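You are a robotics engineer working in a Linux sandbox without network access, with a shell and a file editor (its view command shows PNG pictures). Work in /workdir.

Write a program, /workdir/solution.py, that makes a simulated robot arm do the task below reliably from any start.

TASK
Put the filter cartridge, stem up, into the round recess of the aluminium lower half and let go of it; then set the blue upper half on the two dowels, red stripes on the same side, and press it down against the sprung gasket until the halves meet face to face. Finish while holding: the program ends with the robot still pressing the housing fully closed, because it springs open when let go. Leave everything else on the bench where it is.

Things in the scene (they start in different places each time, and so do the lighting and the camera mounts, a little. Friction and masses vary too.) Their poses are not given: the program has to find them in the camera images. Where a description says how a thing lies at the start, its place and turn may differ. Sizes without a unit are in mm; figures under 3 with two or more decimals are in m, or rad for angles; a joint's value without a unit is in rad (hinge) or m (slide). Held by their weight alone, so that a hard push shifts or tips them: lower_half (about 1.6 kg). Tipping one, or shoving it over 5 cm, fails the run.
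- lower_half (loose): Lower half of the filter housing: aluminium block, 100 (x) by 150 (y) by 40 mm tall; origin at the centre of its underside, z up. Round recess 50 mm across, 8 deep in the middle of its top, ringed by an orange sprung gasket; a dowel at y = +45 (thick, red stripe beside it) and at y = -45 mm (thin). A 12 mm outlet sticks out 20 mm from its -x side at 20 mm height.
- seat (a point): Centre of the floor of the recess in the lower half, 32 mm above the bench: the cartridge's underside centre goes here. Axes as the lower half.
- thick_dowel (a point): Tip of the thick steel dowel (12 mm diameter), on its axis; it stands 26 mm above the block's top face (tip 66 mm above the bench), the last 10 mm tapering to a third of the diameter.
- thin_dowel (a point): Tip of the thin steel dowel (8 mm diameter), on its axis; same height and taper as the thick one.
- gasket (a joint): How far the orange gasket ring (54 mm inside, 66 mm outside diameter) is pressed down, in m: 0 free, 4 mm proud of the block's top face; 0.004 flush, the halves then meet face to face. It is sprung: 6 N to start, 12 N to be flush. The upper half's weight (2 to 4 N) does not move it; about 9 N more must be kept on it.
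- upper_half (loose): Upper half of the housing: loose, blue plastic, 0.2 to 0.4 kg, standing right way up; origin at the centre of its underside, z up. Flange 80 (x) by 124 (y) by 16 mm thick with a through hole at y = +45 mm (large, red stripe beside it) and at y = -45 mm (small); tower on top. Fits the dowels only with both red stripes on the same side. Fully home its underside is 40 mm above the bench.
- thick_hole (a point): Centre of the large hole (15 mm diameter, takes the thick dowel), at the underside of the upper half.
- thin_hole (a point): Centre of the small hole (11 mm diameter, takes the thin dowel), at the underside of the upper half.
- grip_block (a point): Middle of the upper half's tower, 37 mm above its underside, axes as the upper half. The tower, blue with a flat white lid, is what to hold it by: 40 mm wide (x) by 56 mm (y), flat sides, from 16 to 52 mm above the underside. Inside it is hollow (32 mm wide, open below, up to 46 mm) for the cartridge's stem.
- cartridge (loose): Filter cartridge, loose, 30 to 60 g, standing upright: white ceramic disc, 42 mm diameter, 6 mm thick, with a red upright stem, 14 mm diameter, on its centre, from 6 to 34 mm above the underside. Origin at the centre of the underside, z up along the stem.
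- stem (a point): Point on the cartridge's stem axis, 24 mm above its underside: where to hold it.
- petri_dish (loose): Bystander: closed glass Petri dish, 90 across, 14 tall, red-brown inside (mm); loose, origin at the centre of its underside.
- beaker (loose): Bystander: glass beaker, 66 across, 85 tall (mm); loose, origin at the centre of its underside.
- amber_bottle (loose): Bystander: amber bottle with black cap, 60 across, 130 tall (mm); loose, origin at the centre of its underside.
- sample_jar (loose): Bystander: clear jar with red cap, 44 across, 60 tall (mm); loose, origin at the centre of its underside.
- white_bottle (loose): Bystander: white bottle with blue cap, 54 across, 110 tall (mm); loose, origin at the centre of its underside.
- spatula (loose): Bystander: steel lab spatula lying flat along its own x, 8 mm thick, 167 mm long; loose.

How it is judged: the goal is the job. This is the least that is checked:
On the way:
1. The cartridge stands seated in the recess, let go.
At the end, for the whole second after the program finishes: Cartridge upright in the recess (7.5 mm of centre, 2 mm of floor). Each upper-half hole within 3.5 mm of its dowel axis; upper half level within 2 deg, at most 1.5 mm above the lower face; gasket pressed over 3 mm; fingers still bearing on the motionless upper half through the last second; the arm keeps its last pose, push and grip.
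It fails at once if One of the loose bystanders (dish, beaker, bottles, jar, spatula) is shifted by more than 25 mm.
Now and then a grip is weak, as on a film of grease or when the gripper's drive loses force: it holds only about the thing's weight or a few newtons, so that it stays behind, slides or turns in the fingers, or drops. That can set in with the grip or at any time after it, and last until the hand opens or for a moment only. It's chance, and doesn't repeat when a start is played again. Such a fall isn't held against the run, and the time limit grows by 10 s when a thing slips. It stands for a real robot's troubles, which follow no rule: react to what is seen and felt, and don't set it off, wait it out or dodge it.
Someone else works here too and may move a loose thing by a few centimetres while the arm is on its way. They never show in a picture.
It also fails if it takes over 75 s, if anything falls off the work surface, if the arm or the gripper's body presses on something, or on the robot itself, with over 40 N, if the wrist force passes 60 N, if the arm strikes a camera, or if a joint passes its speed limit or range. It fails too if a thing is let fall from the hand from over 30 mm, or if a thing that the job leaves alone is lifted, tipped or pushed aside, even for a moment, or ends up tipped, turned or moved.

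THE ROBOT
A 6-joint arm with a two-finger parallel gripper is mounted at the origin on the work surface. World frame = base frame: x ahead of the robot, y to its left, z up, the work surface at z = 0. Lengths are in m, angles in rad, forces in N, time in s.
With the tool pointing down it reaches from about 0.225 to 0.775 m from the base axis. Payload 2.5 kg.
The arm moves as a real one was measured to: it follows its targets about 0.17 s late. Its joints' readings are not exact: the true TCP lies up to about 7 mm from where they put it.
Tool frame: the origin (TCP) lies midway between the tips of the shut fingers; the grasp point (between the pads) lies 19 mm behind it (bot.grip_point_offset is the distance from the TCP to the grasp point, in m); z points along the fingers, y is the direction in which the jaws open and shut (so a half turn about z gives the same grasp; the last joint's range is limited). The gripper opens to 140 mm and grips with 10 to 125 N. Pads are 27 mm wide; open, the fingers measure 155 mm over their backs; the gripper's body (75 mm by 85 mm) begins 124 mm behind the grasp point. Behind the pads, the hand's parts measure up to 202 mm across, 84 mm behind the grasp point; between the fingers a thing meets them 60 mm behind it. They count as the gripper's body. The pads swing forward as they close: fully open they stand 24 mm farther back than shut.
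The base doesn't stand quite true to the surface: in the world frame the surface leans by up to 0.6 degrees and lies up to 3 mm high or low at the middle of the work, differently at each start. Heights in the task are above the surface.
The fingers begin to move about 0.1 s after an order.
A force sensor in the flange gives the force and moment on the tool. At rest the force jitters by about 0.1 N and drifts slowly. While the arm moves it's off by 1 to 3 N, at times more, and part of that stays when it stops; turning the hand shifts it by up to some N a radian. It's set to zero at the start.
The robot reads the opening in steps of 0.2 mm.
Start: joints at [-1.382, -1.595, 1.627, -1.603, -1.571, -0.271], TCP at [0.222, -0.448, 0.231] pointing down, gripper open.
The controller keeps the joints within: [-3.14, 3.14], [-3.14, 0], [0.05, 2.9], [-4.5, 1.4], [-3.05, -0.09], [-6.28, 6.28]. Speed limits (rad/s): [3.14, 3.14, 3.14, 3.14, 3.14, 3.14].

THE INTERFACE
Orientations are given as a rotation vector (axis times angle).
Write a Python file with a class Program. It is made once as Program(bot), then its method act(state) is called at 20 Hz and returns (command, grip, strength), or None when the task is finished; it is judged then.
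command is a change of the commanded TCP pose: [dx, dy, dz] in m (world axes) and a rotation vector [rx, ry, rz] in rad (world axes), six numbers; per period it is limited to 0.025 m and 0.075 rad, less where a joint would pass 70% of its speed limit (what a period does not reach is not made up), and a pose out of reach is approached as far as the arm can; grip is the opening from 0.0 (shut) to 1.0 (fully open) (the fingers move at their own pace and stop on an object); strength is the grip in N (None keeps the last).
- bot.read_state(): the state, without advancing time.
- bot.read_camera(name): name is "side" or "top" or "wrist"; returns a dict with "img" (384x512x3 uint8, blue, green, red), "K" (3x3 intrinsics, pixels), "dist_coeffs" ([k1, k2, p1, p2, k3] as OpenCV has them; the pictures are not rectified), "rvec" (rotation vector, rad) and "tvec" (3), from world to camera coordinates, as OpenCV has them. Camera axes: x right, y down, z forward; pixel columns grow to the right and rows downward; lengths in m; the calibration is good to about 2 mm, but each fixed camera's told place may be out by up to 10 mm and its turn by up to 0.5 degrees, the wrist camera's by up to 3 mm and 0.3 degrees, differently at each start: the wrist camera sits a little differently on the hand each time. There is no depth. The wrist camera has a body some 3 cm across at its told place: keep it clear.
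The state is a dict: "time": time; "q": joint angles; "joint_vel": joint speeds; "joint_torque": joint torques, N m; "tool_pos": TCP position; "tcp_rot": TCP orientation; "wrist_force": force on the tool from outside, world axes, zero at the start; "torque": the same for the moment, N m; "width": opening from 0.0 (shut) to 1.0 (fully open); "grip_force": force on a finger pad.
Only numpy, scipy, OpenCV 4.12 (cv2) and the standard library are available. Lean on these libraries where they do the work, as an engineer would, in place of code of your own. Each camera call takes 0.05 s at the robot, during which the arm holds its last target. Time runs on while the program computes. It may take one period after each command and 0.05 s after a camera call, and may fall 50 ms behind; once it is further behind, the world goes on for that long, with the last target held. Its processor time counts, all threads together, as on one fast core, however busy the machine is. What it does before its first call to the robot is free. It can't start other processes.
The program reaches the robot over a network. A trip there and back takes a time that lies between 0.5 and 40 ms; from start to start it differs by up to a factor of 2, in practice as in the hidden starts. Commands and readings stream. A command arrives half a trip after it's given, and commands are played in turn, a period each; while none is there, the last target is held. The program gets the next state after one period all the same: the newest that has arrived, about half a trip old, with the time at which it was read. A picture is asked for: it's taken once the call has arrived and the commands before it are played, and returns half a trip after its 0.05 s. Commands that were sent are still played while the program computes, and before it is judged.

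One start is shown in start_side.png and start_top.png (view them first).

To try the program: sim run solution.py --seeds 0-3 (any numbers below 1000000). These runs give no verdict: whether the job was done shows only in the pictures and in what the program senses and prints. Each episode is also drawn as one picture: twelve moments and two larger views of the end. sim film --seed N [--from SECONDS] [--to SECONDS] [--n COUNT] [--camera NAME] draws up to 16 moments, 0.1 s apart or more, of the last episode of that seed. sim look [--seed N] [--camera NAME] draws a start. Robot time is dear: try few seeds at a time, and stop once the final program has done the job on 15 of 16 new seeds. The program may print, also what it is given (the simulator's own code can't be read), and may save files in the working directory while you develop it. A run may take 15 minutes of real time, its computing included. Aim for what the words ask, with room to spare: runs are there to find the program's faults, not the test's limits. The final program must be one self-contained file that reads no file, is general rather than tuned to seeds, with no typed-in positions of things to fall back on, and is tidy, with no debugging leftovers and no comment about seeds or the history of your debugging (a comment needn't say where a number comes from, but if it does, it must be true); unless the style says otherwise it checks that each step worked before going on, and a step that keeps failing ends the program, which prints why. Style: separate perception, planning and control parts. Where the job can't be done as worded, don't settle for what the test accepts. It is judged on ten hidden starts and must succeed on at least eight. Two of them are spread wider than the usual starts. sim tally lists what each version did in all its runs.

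View /workdir/start_side.png

View /workdir/start_top.png

```bash
cd /workdir; ls -la; sim --help; sim run --help; sim look --help; sim film --help; nproc; python3 -c "import cv2,scipy,numpy;print(cv2.__version__,scipy.__version__,numpy.__version__)"
```

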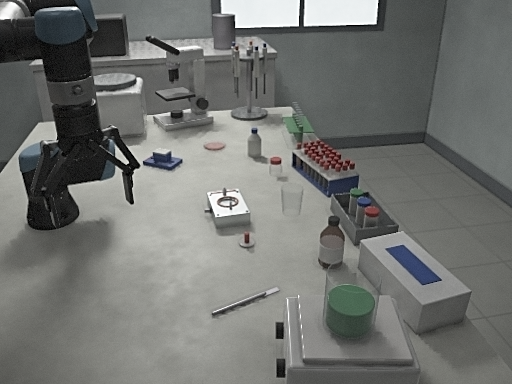

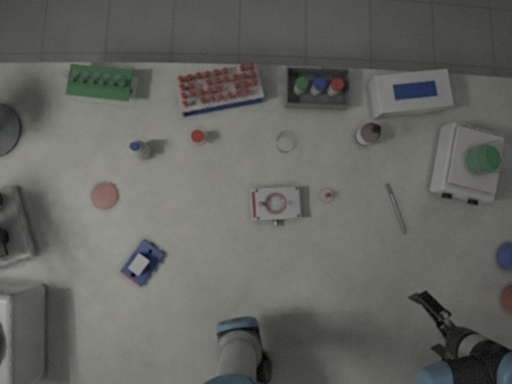

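```text
total 508
drwxr-xr-x  3 agent agent   4096 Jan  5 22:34 .
drwxr-xr-x 23 root  root    4096 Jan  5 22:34 ..
drwxr-xr-x  2 agent agent   4096 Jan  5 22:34 pics
-rw-r--r--  1 agent agent 272466 Jan  1  1970 start_side.png
-rw-r--r--  1 agent agent 232551 Jan  1  1970 start_top.png
usage: sim [-h] {run,look,film,tally} ...

positional arguments:
  {run,look,film,tally}

options:
  -h, --help            show this help message and exit
usage: sim run [-h] [--seeds SEEDS] [--film] program

positional arguments:
  program

options:
  -h, --help     show this help message and exit
  --seeds SEEDS
  --film
usage: sim look [-h] [--seed SEED] [--camera CAMERA]

options:
  -h, --help       show this help message and exit
  --seed SEED
  --camera CAMERA
usage: sim film [-h] [--seed SEED] [--from START] [--to STOP] [--n N]
                [--camera CAMERA]

options:
  -h, --help       show this help message and exit
  --seed SEED
  --from START
  --to STOP
  --n N
  --camera CAMERA
4
4.12.0 1.16.1 2.3.5
```

```bash
cd /workdir; for s in 0 1 2 3 4 5 6 7 8 9 10 11; do sim look --seed $s --camera top; done; sim look --seed 0 --camera wrist; sim look --seed 1; ls pics; sim tally
```

```text
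picture: /workdir/pics/look_1.png
picture: /workdir/pics/look_2.png
picture: /workdir/pics/look_3.png
picture: /workdir/pics/look_4.png
picture: /workdir/pics/look_5.png
picture: /workdir/pics/look_6.png
picture: /workdir/pics/look_7.png
picture: /workdir/pics/look_8.png
picture: /workdir/pics/look_9.png
picture: /workdir/pics/look_10.png
picture: /workdir/pics/look_11.png
picture: /workdir/pics/look_12.png
picture: /workdir/pics/look_13.png
picture: /workdir/pics/look_14.png
look_1.png
look_10.png
look_11.png
look_12.png
look_13.png
look_14.png
look_2.png
look_3.png
look_4.png
look_5.png
look_6.png
look_7.png
look_8.png
look_9.png
no runs yet
```

```bash
cd /workdir; python3 -c "
import cv2,numpy as np
I=[cv2.imread(f'pics/look_{i}.png') for i in range(1,13)]
print(I[0].shape)
I=[cv2.resize(i,(512,384)) for i in I]
cv2.imwrite('m.png',np.vstack([np.hstack(I[i:i+3]) for i in range(0,12,3)]))"
```

View /workdir/m.png

View /workdir/pics/look_13.png

```text
(384, 512, 3)
```

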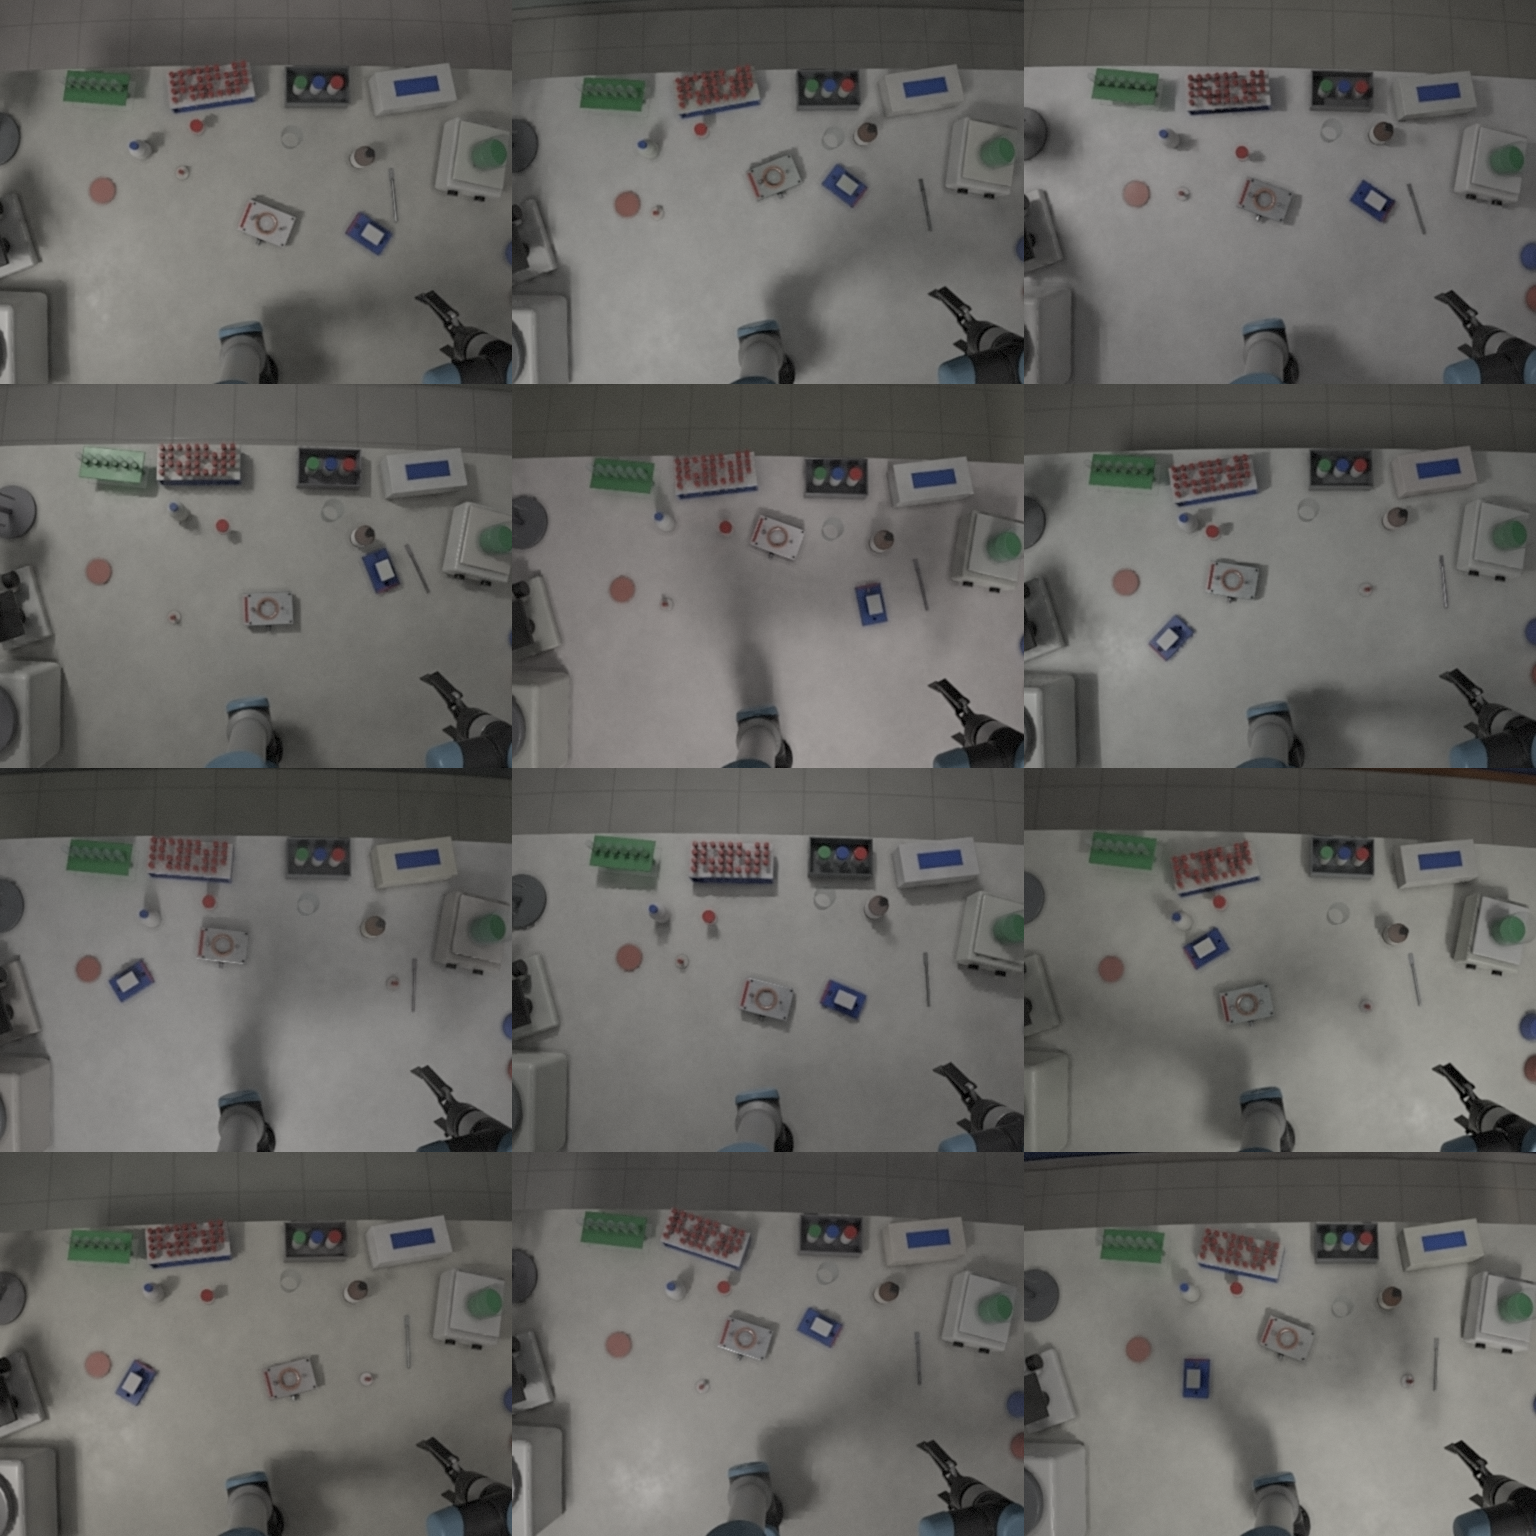

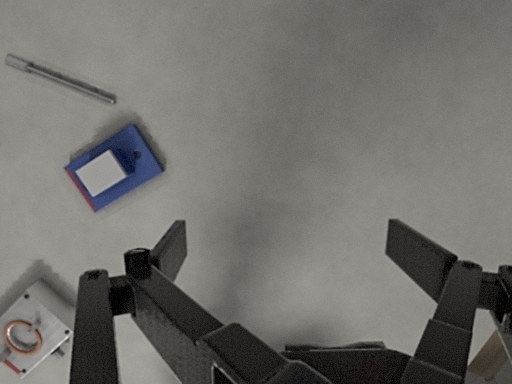

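```bash
cd /workdir; mkdir -p data; cat > probe.py <<'E'
import pickle, numpy as np, cv2
from scipy.spatial.transform import Rotation as R
class Program:
    def __init__(s,bot): s.bot=bot
    def act(s,st):
        np.set_printoptions(precision=4,suppress=True)
        print(st, s.bot.grip_point_offset)
        d={n:s.bot.read_camera(n) for n in ('top','side','wrist')}
        for n,c in d.items():
            Rm=cv2.Rodrigues(np.array(c['rvec']))[0]; p=-Rm.T@np.array(c['tvec'])
            print(n,c.keys(),c['K'],c['dist_coeffs'],p,Rm.T,sep='\n')
        T=R.from_rotvec(st['tcp_rot']).as_matrix()
        print('tool',T,'cam in tool',T.T@(p-st['tool_pos']),T.T@Rm.T,sep='\n')
        pickle.dump((st,d),open('data/probe.pkl','wb'))
        return None
E
sim run probe.py --seeds 0; ls data
```

```text
seed 0: ran (1.47 s)
  peaks (forces smoothed over 0.04 s; joint_speed as a share of its limit): {'wrist_N': 0.03, 'joint_speed': 0.0}
  printed:
    {'time': 0.0, 'q': array([-1.3823, -1.5945,  1.6272, -1.6035, -1.5708, -0.2713]), 'joint_vel': array([ 0.001 , -0.0005, -0.0019, -0.0012, -0.0017,  0.    ]), 'joint_torque': array([ -0.0883, -22.5102, -23.6928,  -2.6497,  -0.0011,   0.0086]), 'tool_pos': array([ 0.2219, -0.4481,  0.2312]), 'tcp_rot': array([-2.6692,  1.6568,  0.    ]), 'wrist_force': array([0., 0., 0.]), 'torque': array([-0.0001, -0.0007,  0.0004]), 'grip_force': 0.0, 'width': 1.0003499999999999} 0.0188
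    top
    dict_keys(['img', 'K', 'dist_coeffs', 'rvec', 'tvec'])
    [[387.1023   0.     255.215 ]
     [  0.     387.1023 187.4238]
     [  0.       0.       1.    ]]
    [-0.0951  0.      0.      0.      0.    ]
    [ 0.4985 -0.0099  1.2106]
    [[-0.0102 -0.9975  0.0697]
     [-0.9999  0.0104  0.003 ]
     [-0.0037 -0.0697 -0.9976]]
    side
    dict_keys(['img', 'K', 'dist_coeffs', 'rvec', 'tvec'])
    [[453.9836   0.     244.9398]
     [  0.     453.9836 181.2023]
     [  0.       0.       1.    ]]
    [-0.073  0.     0.     0.     0.   ]
    [ 0.3871 -1.2452  0.6736]
    [[ 0.9889 -0.0605  0.136 ]
     [-0.1488 -0.4288  0.891 ]
     [ 0.0044 -0.9014 -0.433 ]]
    wrist
    dict_keys(['img', 'K', 'dist_coeffs', 'rvec', 'tvec'])
    [[302.6932   0.     250.7551]
     [  0.     302.6932 195.0001]
     [  0.       0.       1.    ]]
    [-0.0544  0.      0.      0.      0.    ]
    [ 0.2759 -0.5016  0.4548]
    [[-0.8963 -0.4328 -0.0961]
     [-0.4434  0.8748  0.1951]
     [-0.0004  0.2175 -0.9761]]
    tool
    [[ 0.4438 -0.8961 -0.    ]
     [-0.8961 -0.4438  0.    ]
     [-0.      0.     -1.    ]]
    cam in tool
    [ 0.0719 -0.0247 -0.2236]
    [[-0.0004 -0.9761 -0.2175]
     [ 1.     -0.0003 -0.0005]
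     [ 0.0004 -0.2175  0.9761]]
1 run
probe.pkl
```

```bash
cd /workdir; python3 -c "
import cv2,numpy as np
pts={1:[(268,222),(368,233),(183,172)],2:[(263,176),(333,185),(145,211)],5:[(265,152),(360,220),(154,218)],7:[(223,177),(131,212),(393,214)],9:[(222,236),(182,179),(342,237)]}
rows=[]
for k,v in pts.items():
    I=cv2.imread(f'pics/look_{k}.png')
    rows.append(np.vstack([cv2.resize(I[y-36:y+36,x-36:x+36],None,fx=4.5,fy=4.5,interpolation=cv2.INTER_CUBIC) for x,y in v]))
cv2.imwrite('m.png',cv2.convertScaleAbs(np.hstack(rows),alpha=1.4))"
```

View /workdir/m.png

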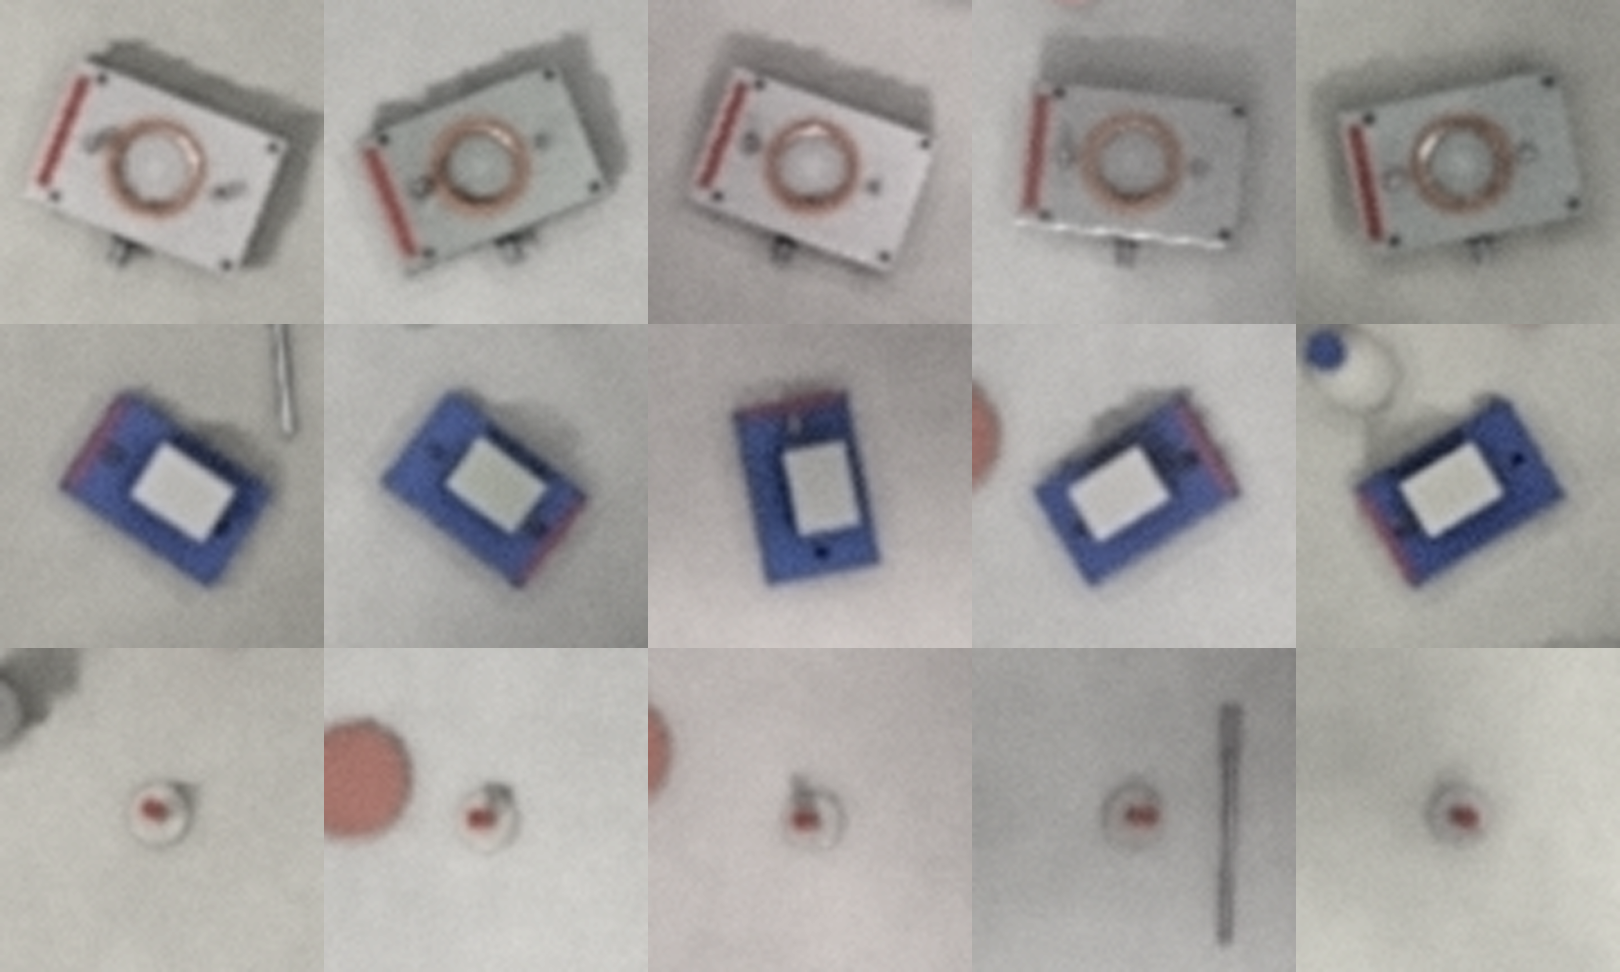

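```bash
cd /workdir; cat > coarse.py <<'E'
import numpy as np, cv2
from scipy.spatial.transform import Rotation
class View:
    def __init__(s,c):
        s.img=c['img']; s.K=np.array(c['K'],float); s.dist=np.array(c['dist_coeffs'],float)
        s.R=cv2.Rodrigues(np.array(c['rvec'],float))[0]; s.t=np.array(c['tvec'],float).ravel(); s.pos=-s.R.T@s.t
        f=s.img.astype(np.float32); f*=(lambda m:m.mean()/m)(np.median(f[::8,::8].reshape(-1,3),0))
        b,g,r=cv2.split(f); tot=b+g+r+30
        s.red=(r-g)/tot; s.blue=(b-np.maximum(r,g))/tot
    def project(s,P):
        c=P@s.R.T+s.t; u=c[...,:2]/c[...,2:]; r2=(u**2).sum(-1,keepdims=True)
        u=u*(1+s.dist[0]*r2); return u*[s.K[0,0],s.K[1,1]]+s.K[:2,2]
    def back(s,px,z):
        u=cv2.undistortPoints(np.array(px,float).reshape(-1,1,2),s.K,s.dist).reshape(-1,2)
        d=np.c_[u,np.ones(len(u))]@s.R
        return s.pos+d*((z-s.pos[2])/d[:,2:])
def blobs(v,ch,thr,z):
    n,l,st,ce=cv2.connectedComponentsWithStats((cv2.GaussianBlur(ch,(0,0),.7)>thr).astype(np.uint8))
    out=[]
    for i in range(1,n):
        if st[i,4]<4: continue
        yy,xx=np.nonzero(l==i); P=v.back(np.c_[xx,yy],z)[:,:2]
        c,wh,a=cv2.minAreaRect((P*1000).astype(np.float32))
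        if .15<c[0]/1e3<.8 and abs(c[1])<550: out.append((np.array(c)/1e3,sorted(wh),np.radians(a+(90 if wh[1]>wh[0] else 0)),st[i,4],ch[l==i].max()))
    return out
E
cat > probe2.py <<'E'
import pickle, numpy as np, cv2, time
exec(open('/workdir/coarse.py').read())
def down(yaw): return Rotation.from_euler('z',yaw)*Rotation.from_rotvec([np.pi,0,0])
class Program:
    def __init__(s,bot): s.bot=bot; s.g=s.run(); s.grip=.5; s.log=[]; s.pics=[]
    def act(s,st):
        s.st=st
        c=next(s.g,None)
        if c is None:
            pickle.dump((s.log,s.pics),open('data/p2_%d.pkl'%(time.time()*1000%1e7),'wb')); return None
        s.log.append((st,s.p.copy(),s.grip))
        return c,s.grip,40
    def move(s,p,yaw,wait=10):
        p=np.array(p); d=p-s.p; dy=yaw-s.yaw; n=int(max(np.linalg.norm(d)/.012,abs(dy)/.04,8)); p0=s.p.copy()
        u=np.linspace(0,1,n+1); u=u*u*(3-2*u)
        for k in np.diff(u):
            s.p=s.p+d*k
            yield np.r_[d*k,0,0,dy*k]
        s.yaw=yaw
        for i in range(wait): yield np.zeros(6)
    def snap(s,tag,n='wrist'):
        c=s.bot.read_camera(n); s.pics.append((tag,c,s.bot.read_state())); return View(c)
    def run(s):
        s.p=np.array(s.st['tool_pos']); M=Rotation.from_rotvec(s.st['tcp_rot']).as_matrix(); s.yaw=np.arctan2(M[1,0],M[0,0])
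        v=s.snap('top','top'); s.snap('side','side')
        R=blobs(v,v.red,.04,.035); B=blobs(v,v.blue,.06,.016)
        for b in R+B: print(b)
        ring=[b for b in R if 58<b[1][0]<80 and b[1][1]<82][0][0]
        cart=[b for b in R if 7<b[1][0]<22 and b[1][1]<30 and b[4]>.12][0][0]
        up=[b for b in B if 70<b[1][0]<100][0]
        yaw=(up[2]+np.pi/2)%np.pi-np.pi/2
        for tag,p,y in (('up',up[0],yaw),('low',ring,-1.),('cart',cart,0)):
            yield from s.move([*p,.17],y); s.snap(tag)
            yield from s.move([*p,.095 if tag!='cart' else .07],y); s.snap(tag)
            if tag=='cart':
                for g in (.3,.1,0):
                    s.grip=g
                    yield from s.move(s.p,y,6); s.snap('grip')
            else: yield from s.move([*p,.17],y,0)
E
sim run probe2.py --seeds 0-1; ls data
```

```text
seed 0: stopped at 0.12 s: the program stopped with an error, or used up its computing time (0.12 s)
  peaks (forces smoothed over 0.04 s; joint_speed as a share of its limit): {'wrist_N': 0.02, 'joint_speed': 0.0}
  printed:
    Traceback (most recent call last):
      File "/workdir/probe2.py", line 8, in act
        c=next(s.g,None)
      File "/workdir/probe2.py", line 29, in run
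        cart=[b for b in R if 7<b[1][0]<22 and b[1][1]<30 and b[4]>.12][0][0]
             ~~~~~~~~~~~~~~~~~~~~~~~~~~~~~~~~~~~~~~~~~~~~~~~~~~~~~~~~~~^^^
    IndexError: list index out of range
    (array([0.77485724, 0.17500066]), [43.5950813293457, 47.4967155456543], np.float64(0.00343001208418375), np.int32(187), np.float32(0.25132567))
    (array([0.63207483, 0.22227502]), [12.993371963500977, 17.623586654663086], np.float64(0.7823984453246103), np.int32(25), np.float32(0.11370046))
    (array([0.57640076, 0.46807574]), [76.83480834960938, 77.90966033935547], np.float64(0.015195470789557922), np.int32(526), np.float32(0.10204706))
    (array([0.49880496, 0.02391618]), [14.091573715209961, 77.00574493408203], np.float64(2.751259124729332), np.int32(117), np.float32(0.12473134))
    (array([ 0.46866937, -0.02677506]), [35.92486572265625, 60.976783752441406], np.float64(0.3282577405642362), np.int32(69), np.float32(0.057120543))
    (array([ 0.46919946, -0.30341306]), [9.315160751342773, 53.45931625366211], np.float64(2.5266163601960496), np.int32(46), np.float32(0.06695965))
    (array([0.7186449 , 0.37486707]), [22.368568420410156, 26.120450973510742], np.float64(1.5537700721557475), np.int32(57), np.float32(0.16327327))
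    (array([ 0.43378082, -0.35896774]), [83.70001983642578, 121.2222671508789], np.float64(0.9629037090056277), np.int32(750), np.float32(0.1812779))
seed 1: ran (15.61 s)
  peaks (forces smoothed over 0.04 s; joint_speed as a share of its limit): {'wrist_N': 2.2, 'joint_speed': 0.53}
  printed:
    (array([0.76002502, 0.22017169]), [44.262088775634766, 45.153053283691406], np.float64(3.1370704729007843), np.int32(186), np.float32(0.27614048))
    (array([ 0.73140466, -0.29640521]), [27.428199768066406, 42.149879455566406], np.float64(0.7529673194859267), np.int32(105), np.float32(0.057540637))
    (array([ 0.60141522, -0.00403942]), [55.88087463378906, 61.59856414794922], np.float64(1.006852391736606), np.int32(120), np.float32(0.07047969))
    (array([0.58159039, 0.0559154 ]), [17.217260360717773, 78.88216400146484], np.float64(0.362307520102417), np.int32(138), np.float32(0.1354654))
    (array([ 0.53925592, -0.27247891]), [8.585306167602539, 46.89386749267578], np.float64(2.517620135454735), np.int32(36), np.float32(0.059872203))
    (array([0.5290509 , 0.45322617]), [74.98441314697266, 80.4677963256836], np.float64(1.5560653175412322), np.int32(525), np.float32(0.114962734))
    (array([0.50100983, 0.36245938]), [15.492366790771484, 19.0235538482666], np.float64(1.5547529117560412), np.int32(34), np.float32(0.12400075))
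    (array([0.72079736, 0.41103802]), [19.471710205078125, 26.445693969726562], np.float64(1.543249653743553), np.int32(52), np.float32(0.159901))
    (array([ 0.57732178, -0.2276472 ]), [84.07620239257812, 118.76681518554688], np.float64(0.894718262984111), np.int32(702), np.float32(0.18058255))
seed 1 drawn, picture: /workdir/pics/film_3_1.png
2 run
p2_5468918.pkl
probe.pkl
```

```bash
cd /workdir; python3 -c "
import cv2,numpy as np,pickle,glob
log,pics=pickle.load(open(glob.glob('data/p2*')[0],'rb'))
I=[c['img'] for t,c,s in pics[2:]]
for t,c,s in pics: print(t,s['time'],s['tool_pos'],s['width'])
cv2.imwrite('m.png',np.vstack([np.hstack(I[i:i+3]) for i in range(0,9,3)]))
cv2.imwrite('m2.png',np.vstack([np.hstack([cv2.resize(I[k][70:330,150:410],None,fx=3,fy=3,interpolation=cv2.INTER_CUBIC) for k in r]) for r in ((1,3),(5,8))]))
np.set_printoptions(precision=2,suppress=True)
for st,p,g in log[20:62]+log[-45:]: print(round(st['time'],3),(st['tool_pos']-p)*1e3,st['wrist_force'],g,round(st['width'],3),round(st['grip_force'],1))
"
```

View /workdir/m.png

View /workdir/m2.png

```text
top 0.0583 [ 0.22188939 -0.44807179  0.23119296] 1.0003499999999999
side 0.1083 [ 0.22189587 -0.44807494  0.2311873 ] 1.0003499999999999
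up 3.175 [ 0.57731202 -0.22765242  0.17000666] 0.4995642857142857
up 4.1333 [ 0.57732354 -0.22764147  0.09503731] 0.4995642857142857
low 7.9 [0.52905952 0.45321056 0.17000017] 0.4995642857142857
low 8.8583 [0.52904219 0.45323377 0.09504562] 0.4995642857142857
cart 11.075 [0.50100891 0.36246976 0.16999151] 0.4995642857142857
cart 12.0333 [0.50100939 0.36245868 0.07004172] 0.4995642857142857
grip 12.7917 [0.50101312 0.36246369 0.06999241] 0.30047142857142856
grip 13.55 [0.50101582 0.36245696 0.06998807] 0.10015714285714286
grip 14.3083 [0.50100813 0.36246263 0.06998977] 0.0
1.108 [-42.11 -26.63   7.29] [ 0.2   1.97 -0.27] 0.5 0.5 0.0
1.158 [-42.99 -27.21   7.42] [ 0.13  1.21 -0.75] 0.5 0.5 0.0
1.208 [-43.73 -27.71   7.59] [ 1.36  2.1  -0.91] 0.5 0.5 0.0
1.258 [-44.32 -28.1    7.7 ] [ 1.27  2.93 -0.15] 0.5 0.5 0.0
1.308 [-44.77 -28.4    7.79] [1.04 2.84 1.17] 0.5 0.5 0.0
1.358 [-45.08 -28.61   7.87] [1.7  2.75 0.29] 0.5 0.5 0.0
1.408 [-45.23 -28.72   7.88] [ 1.97  3.18 -0.21] 0.5 0.5 0.0
1.458 [-45.24 -28.74   7.91] [ 1.9   4.23 -0.57] 0.5 0.5 0.0
1.508 [-45.11 -28.67   7.89] [1.28 3.63 0.37] 0.5 0.5 0.0
1.558 [-44.84 -28.5    7.85] [0.92 3.75 0.24] 0.5 0.5 0.0
1.608 [-44.41 -28.23   7.77] [ 0.67  5.39 -0.95] 0.5 0.5 0.0
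1.658 [-43.85 -27.88   7.67] [ 1.2   5.07 -0.81] 0.5 0.5 0.0
1.708 [-43.15 -27.42   7.56] [ 0.82  4.04 -0.55] 0.5 0.5 0.0
1.758 [-42.27 -26.87   7.43] [0.44 4.39 0.02] 0.5 0.5 0.0
1.808 [-41.27 -26.22   7.25] [0.82 5.7  0.7 ] 0.5 0.5 0.0
1.858 [-40.12 -25.48   7.04] [0.98 5.55 1.8 ] 0.5 0.5 0.0
1.908 [-38.81 -24.66   6.83] [1.57 5.66 0.85] 0.5 0.5 0.0
1.958 [-37.37 -23.73   6.56] [ 0.99  5.32 -0.14] 0.5 0.5 0.0
2.008 [-35.77 -22.7    6.29] [ 1.13  5.43 -0.63] 0.5 0.5 0.0
2.058 [-34.03 -21.59   5.99] [-0.03  5.88 -0.05] 0.5 0.5 0.0
2.108 [-32.14 -20.38   5.66] [ 0.32  6.49 -0.17] 0.5 0.5 0.0
2.158 [-30.12 -19.08   5.29] [ 0.98  6.47 -0.54] 0.5 0.5 0.0
2.208 [-27.94 -17.69   4.92] [ 1.19  7.09 -0.25] 0.5 0.5 0.0
2.258 [-25.62 -16.2    4.49] [1.07 7.06 0.15] 0.5 0.5 0.0
2.308 [-23.13 -14.62   4.05] [0.86 6.61 0.52] 0.5 0.5 0.0
2.358 [-20.52 -12.94   3.58] [0.16 6.54 0.5 ] 0.5 0.5 0.0
2.408 [-17.76 -11.19   3.09] [0.1  6.43 0.32] 0.5 0.5 0.0
2.458 [-14.85  -9.34   2.56] [-0.27  6.59 -0.15] 0.5 0.5 0.0
2.508 [-11.79  -7.4    2.02] [-0.41  7.51  0.18] 0.5 0.5 0.0
2.558 [-8.58 -5.37  1.46] [-0.07  7.46 -0.42] 0.5 0.5 0.0
2.608 [-5.66 -3.53  1.01] [-0.3   7.29  0.4 ] 0.5 0.5 0.0
2.658 [-3.49 -2.14  0.57] [-0.19  6.7   0.31] 0.5 0.5 0.0
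2.708 [-2.02 -1.21  0.3 ] [-0.31  6.61  0.32] 0.5 0.5 0.0
2.758 [-1.14 -0.66  0.14] [-0.68  6.66  0.32] 0.5 0.5 0.0
2.808 [-0.64 -0.36  0.05] [-0.54  6.94  0.23] 0.5 0.5 0.0
2.858 [-0.35 -0.19  0.03] [-0.74  7.   -0.48] 0.5 0.5 0.0
2.908 [-0.2  -0.11  0.01] [-0.84  6.6   0.03] 0.5 0.5 0.0
2.958 [-0.1  -0.05 -0.  ] [-1.15  6.76  0.2 ] 0.5 0.5 0.0
3.008 [-0.05 -0.02  0.  ] [-0.93  6.86  0.1 ] 0.5 0.5 0.0
3.058 [-0.04 -0.02  0.  ] [-0.56  6.59  0.25] 0.5 0.5 0.0
3.108 [-0.02 -0.    3.22] [-0.85  6.86 -0.09] 0.5 0.5 0.0
3.225 [-0.01 -0.   11.72] [-0.65  6.64  0.11] 0.5 0.5 0.0
11.825 [-0.04 -0.02  0.64] [ 1.58  3.89 -0.05] 0.5 0.5 0.0
11.875 [-0.03 -0.01  0.33] [1.59 3.91 0.13] 0.5 0.5 0.0
11.925 [-0.02 -0.    0.19] [1.59 3.87 0.28] 0.5 0.5 0.0
11.975 [0.   0.01 0.11] [1.41 3.87 0.07] 0.3 0.5 0.0
12.083 [0.   0.   0.03] [1.75 3.6  0.13] 0.3 0.5 0.0
12.133 [-0.01  0.    0.  ] [1.37 3.76 0.15] 0.3 0.5 0.0
12.183 [ 0.01 -0.    0.01] [ 1.63  3.8  -0.01] 0.3 0.443 0.0
12.233 [-0.    0.   -0.01] [1.49 3.85 0.11] 0.3 0.355 0.0
12.283 [ 0.    0.   -0.01] [1.79 3.87 0.18] 0.3 0.303 0.0
12.333 [-0.01  0.01  0.  ] [1.63 3.65 0.29] 0.3 0.3 0.0
12.383 [0.   0.02 0.01] [1.65 3.72 0.13] 0.3 0.3 0.0
12.433 [ 0.01  0.   -0.  ] [1.59 3.61 0.23] 0.3 0.3 0.0
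12.483 [ 0. -0.  0.] [1.5  3.74 0.36] 0.3 0.3 0.0
12.533 [-0.01 -0.   -0.01] [ 1.55  3.79 -0.02] 0.3 0.3 0.0
12.583 [-0.   -0.   -0.02] [ 1.71  3.97 -0.1 ] 0.3 0.3 0.0
12.633 [ 0.02 -0.    0.01] [1.55 3.86 0.55] 0.3 0.3 0.0
12.683 [-0.    0.   -0.01] [1.77 3.79 0.2 ] 0.3 0.3 0.0
12.733 [-0.    0.01 -0.  ] [1.57 3.81 0.36] 0.1 0.3 0.0
12.842 [ 0.   -0.   -0.02] [1.8  4.02 0.04] 0.1 0.3 0.0
12.892 [-0.    0.   -0.01] [1.73 3.75 0.08] 0.1 0.3 0.0
12.942 [ 0.    0.01 -0.  ] [1.67 3.74 0.2 ] 0.1 0.243 0.0
12.992 [-0.  0.  0.] [1.77 4.01 0.34] 0.1 0.155 0.0
13.042 [ 0. -0. -0.] [1.61 3.93 0.25] 0.1 0.103 0.0
13.092 [-0.01  0.   -0.01] [1.84 4.   0.06] 0.1 0.1 0.0
13.142 [-0.01  0.   -0.  ] [1.63 3.8  0.54] 0.1 0.1 0.0
13.192 [ 0.    0.01 -0.01] [ 1.62  3.85 -0.07] 0.1 0.1 0.0
13.242 [-0.01  0.01 -0.01] [1.58 3.55 0.43] 0.1 0.1 0.0
13.292 [ 0.01 -0.01 -0.  ] [1.45 3.92 0.34] 0.1 0.1 0.0
13.342 [-0.01  0.01 -0.02] [1.61 4.25 0.47] 0.1 0.1 0.0
13.392 [-0.    0.01 -0.01] [1.64 3.97 0.21] 0.1 0.1 0.0
13.442 [-0.01  0.01 -0.02] [1.52 3.72 0.18] 0.1 0.1 0.0
13.492 [-0.01  0.02 -0.01] [1.73 3.93 0.12] 0 0.1 0.0
13.6 [-0.    0.01 -0.01] [1.69 3.96 0.45] 0 0.1 0.0
13.65 [0.   0.01 0.  ] [1.8  3.98 0.37] 0 0.1 0.0
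13.7 [ 0.    0.01 -0.01] [1.5  3.89 0.14] 0 0.044 0.0
13.75 [ 0.02  0.   -0.01] [1.55 3.84 0.4 ] 0 0.001 0.0
13.8 [0.   0.   0.01] [1.62 4.05 0.42] 0 0.0 0.0
13.85 [-0.01  0.   -0.  ] [1.55 3.94 0.17] 0 0.0 0.0
13.9 [-0.    0.01 -0.  ] [1.63 4.09 0.29] 0 0.0 0.0
13.95 [-0.01  0.01 -0.  ] [1.59 3.78 0.4 ] 0 0.0 0.0
14.0 [0.01 0.01 0.01] [1.81 3.95 0.37] 0 0.0 0.0
14.05 [ 0.   -0.01 -0.01] [1.81 4.1  0.15] 0 0.0 0.0
14.1 [-0.    0.01 -0.  ] [1.25 4.1  0.34] 0 0.0 0.0
14.15 [0.01 0.02 0.01] [1.76 3.84 0.18] 0 0.0 0.0
14.2 [-0.    0.   -0.01] [1.72 4.03 0.17] 0 0.0 0.0
```

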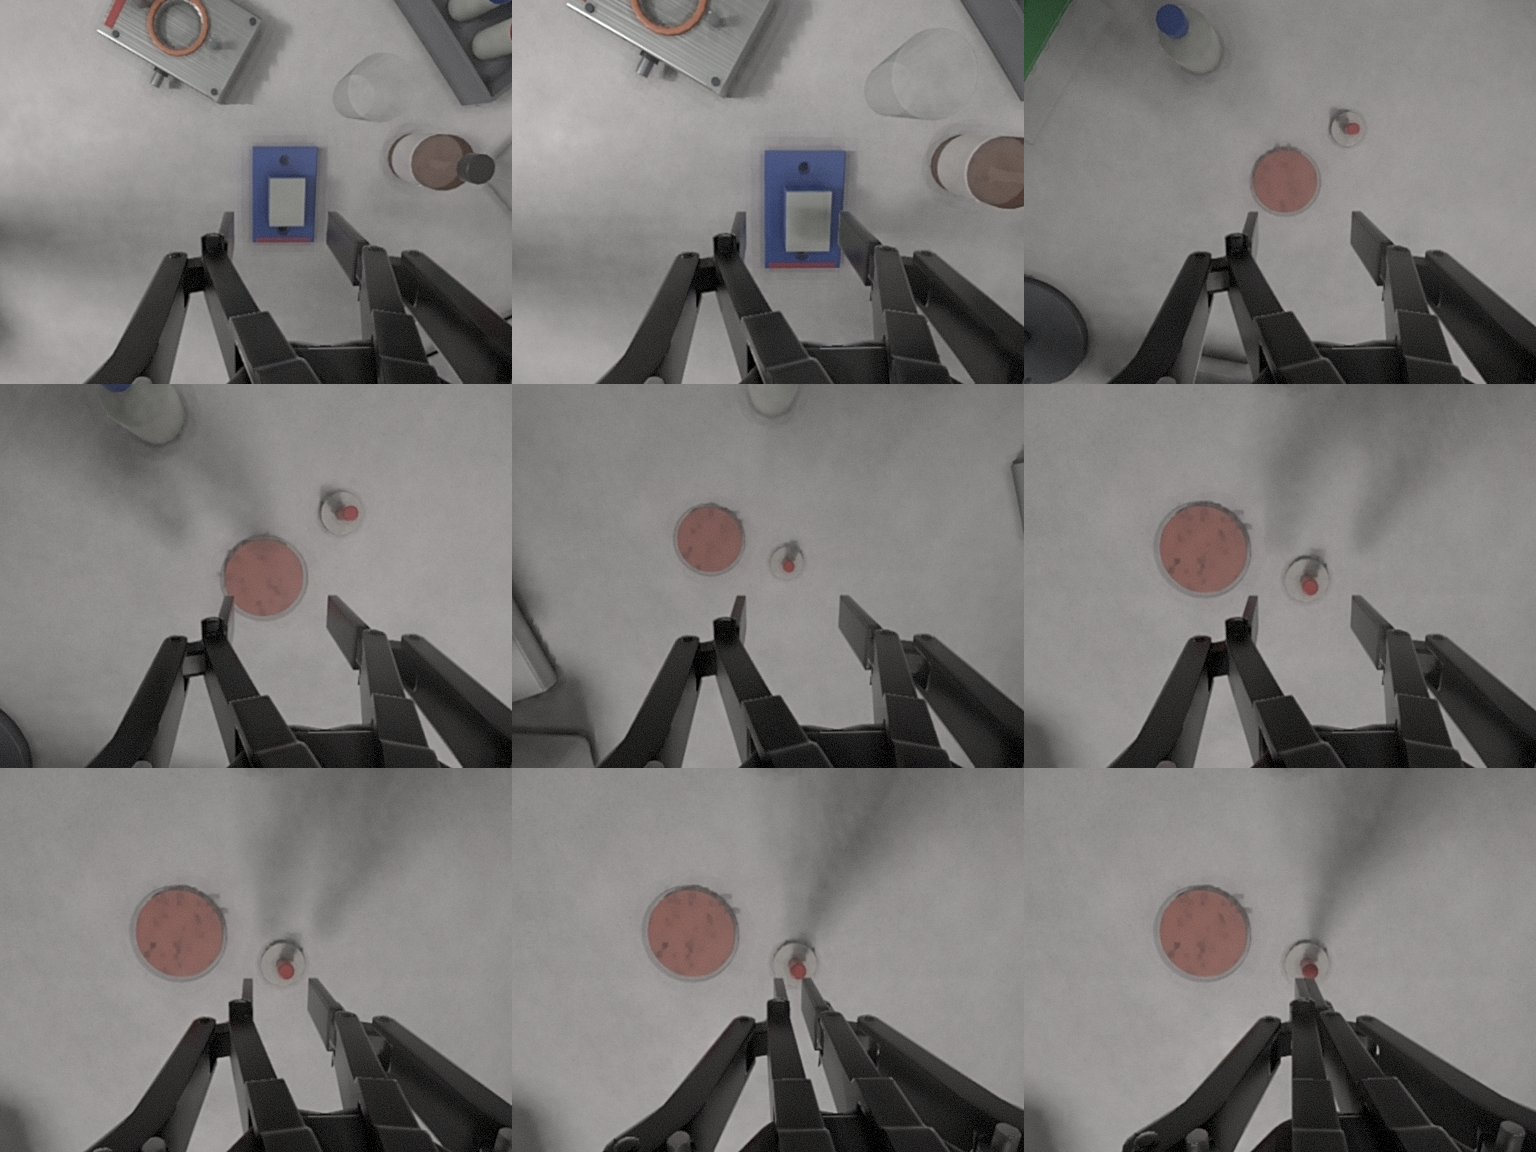

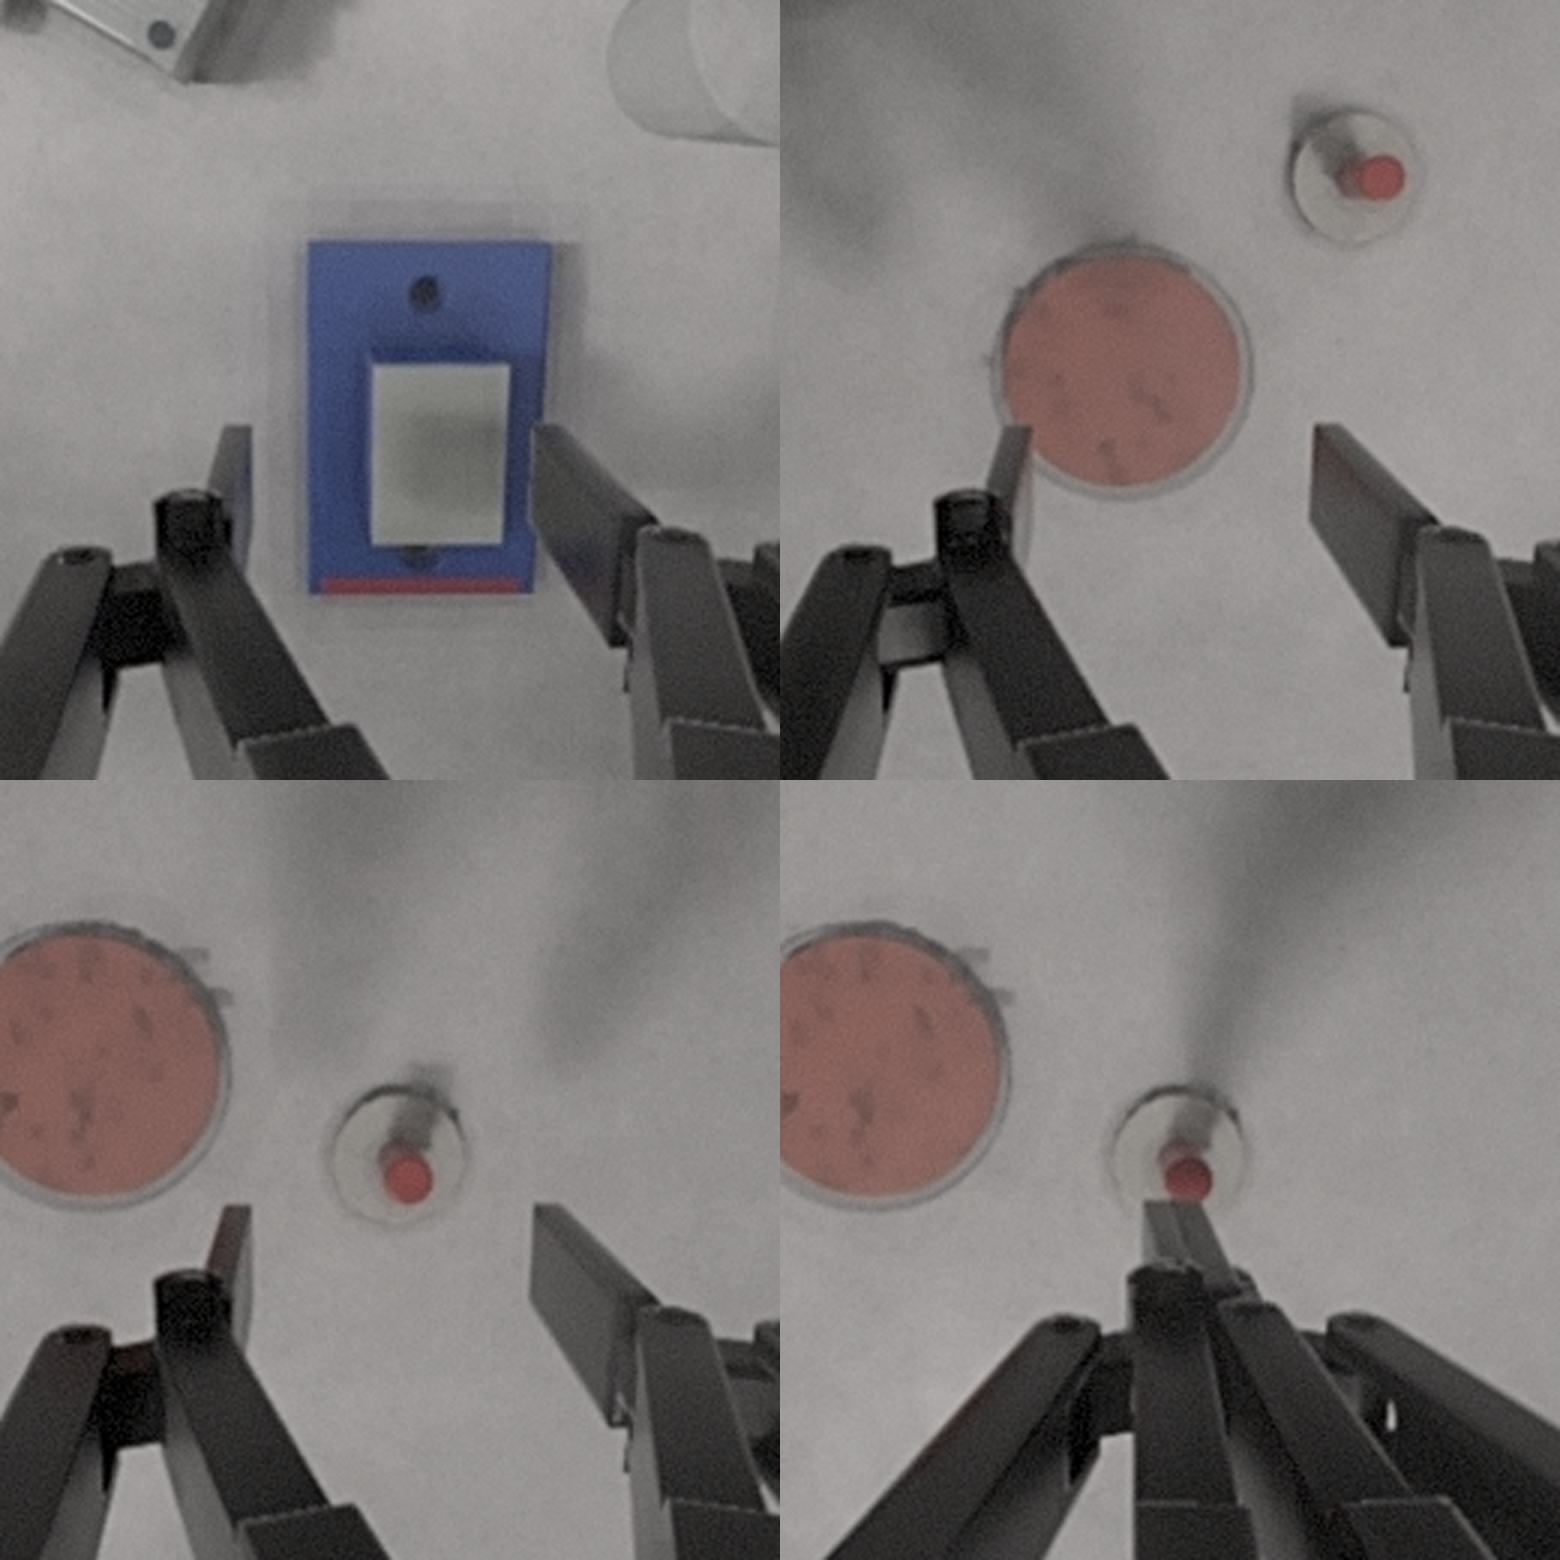

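```bash
cd /workdir; python3 - <<'E'
s=open('probe2.py').read()
s=s[:s.index("        for b in R+B")].replace('p2_','p3_')+'''        b=[b for b in R if 10<b[1][0]<22 and 65<b[1][1]<90 and b[4]>.09][0]
        n=np.array([-np.sin(b[2]),np.cos(b[2])]); n*=np.sign(n[1]); p=b[0]-.066*n; y=np.arctan2(-n[1],-n[0])
        s.snap('start'); s.grip=.3
        for o,z in ((.1,.17),(.04,.17),(.05,.09),(0,.09)):
            yield from s.move([*(p+o*n),z],y,8); s.snap('low')
'''
open('probe3.py','w').write(s)
E
sim run probe3.py --seeds 0,6; python3 -c "
import cv2,numpy as np,pickle,glob
rows=[]
for f in sorted(glob.glob('data/p3*')):
  log,pics=pickle.load(open(f,'rb'))
  I=[c['img'] for t,c,s in pics[3:]]
  rows.append(np.hstack([cv2.resize(I[k][20:280,150:410],None,fx=3,fy=3,interpolation=cv2.INTER_CUBIC) for k in (0,2)]))
cv2.imwrite('m.png',np.vstack(rows))"
```

View /workdir/m.png

```text
seed 0: ran (6.93 s)
  peaks (forces smoothed over 0.04 s; joint_speed as a share of its limit): {'wrist_N': 1.73, 'joint_speed': 0.44}
seed 6: ran (7.67 s)
  peaks (forces smoothed over 0.04 s; joint_speed as a share of its limit): {'wrist_N': 1.78, 'joint_speed': 0.35}
seed 0 drawn, picture: /workdir/pics/film_5_0.png
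seed 6 drawn, picture: /workdir/pics/film_5_6.png
2 run
```

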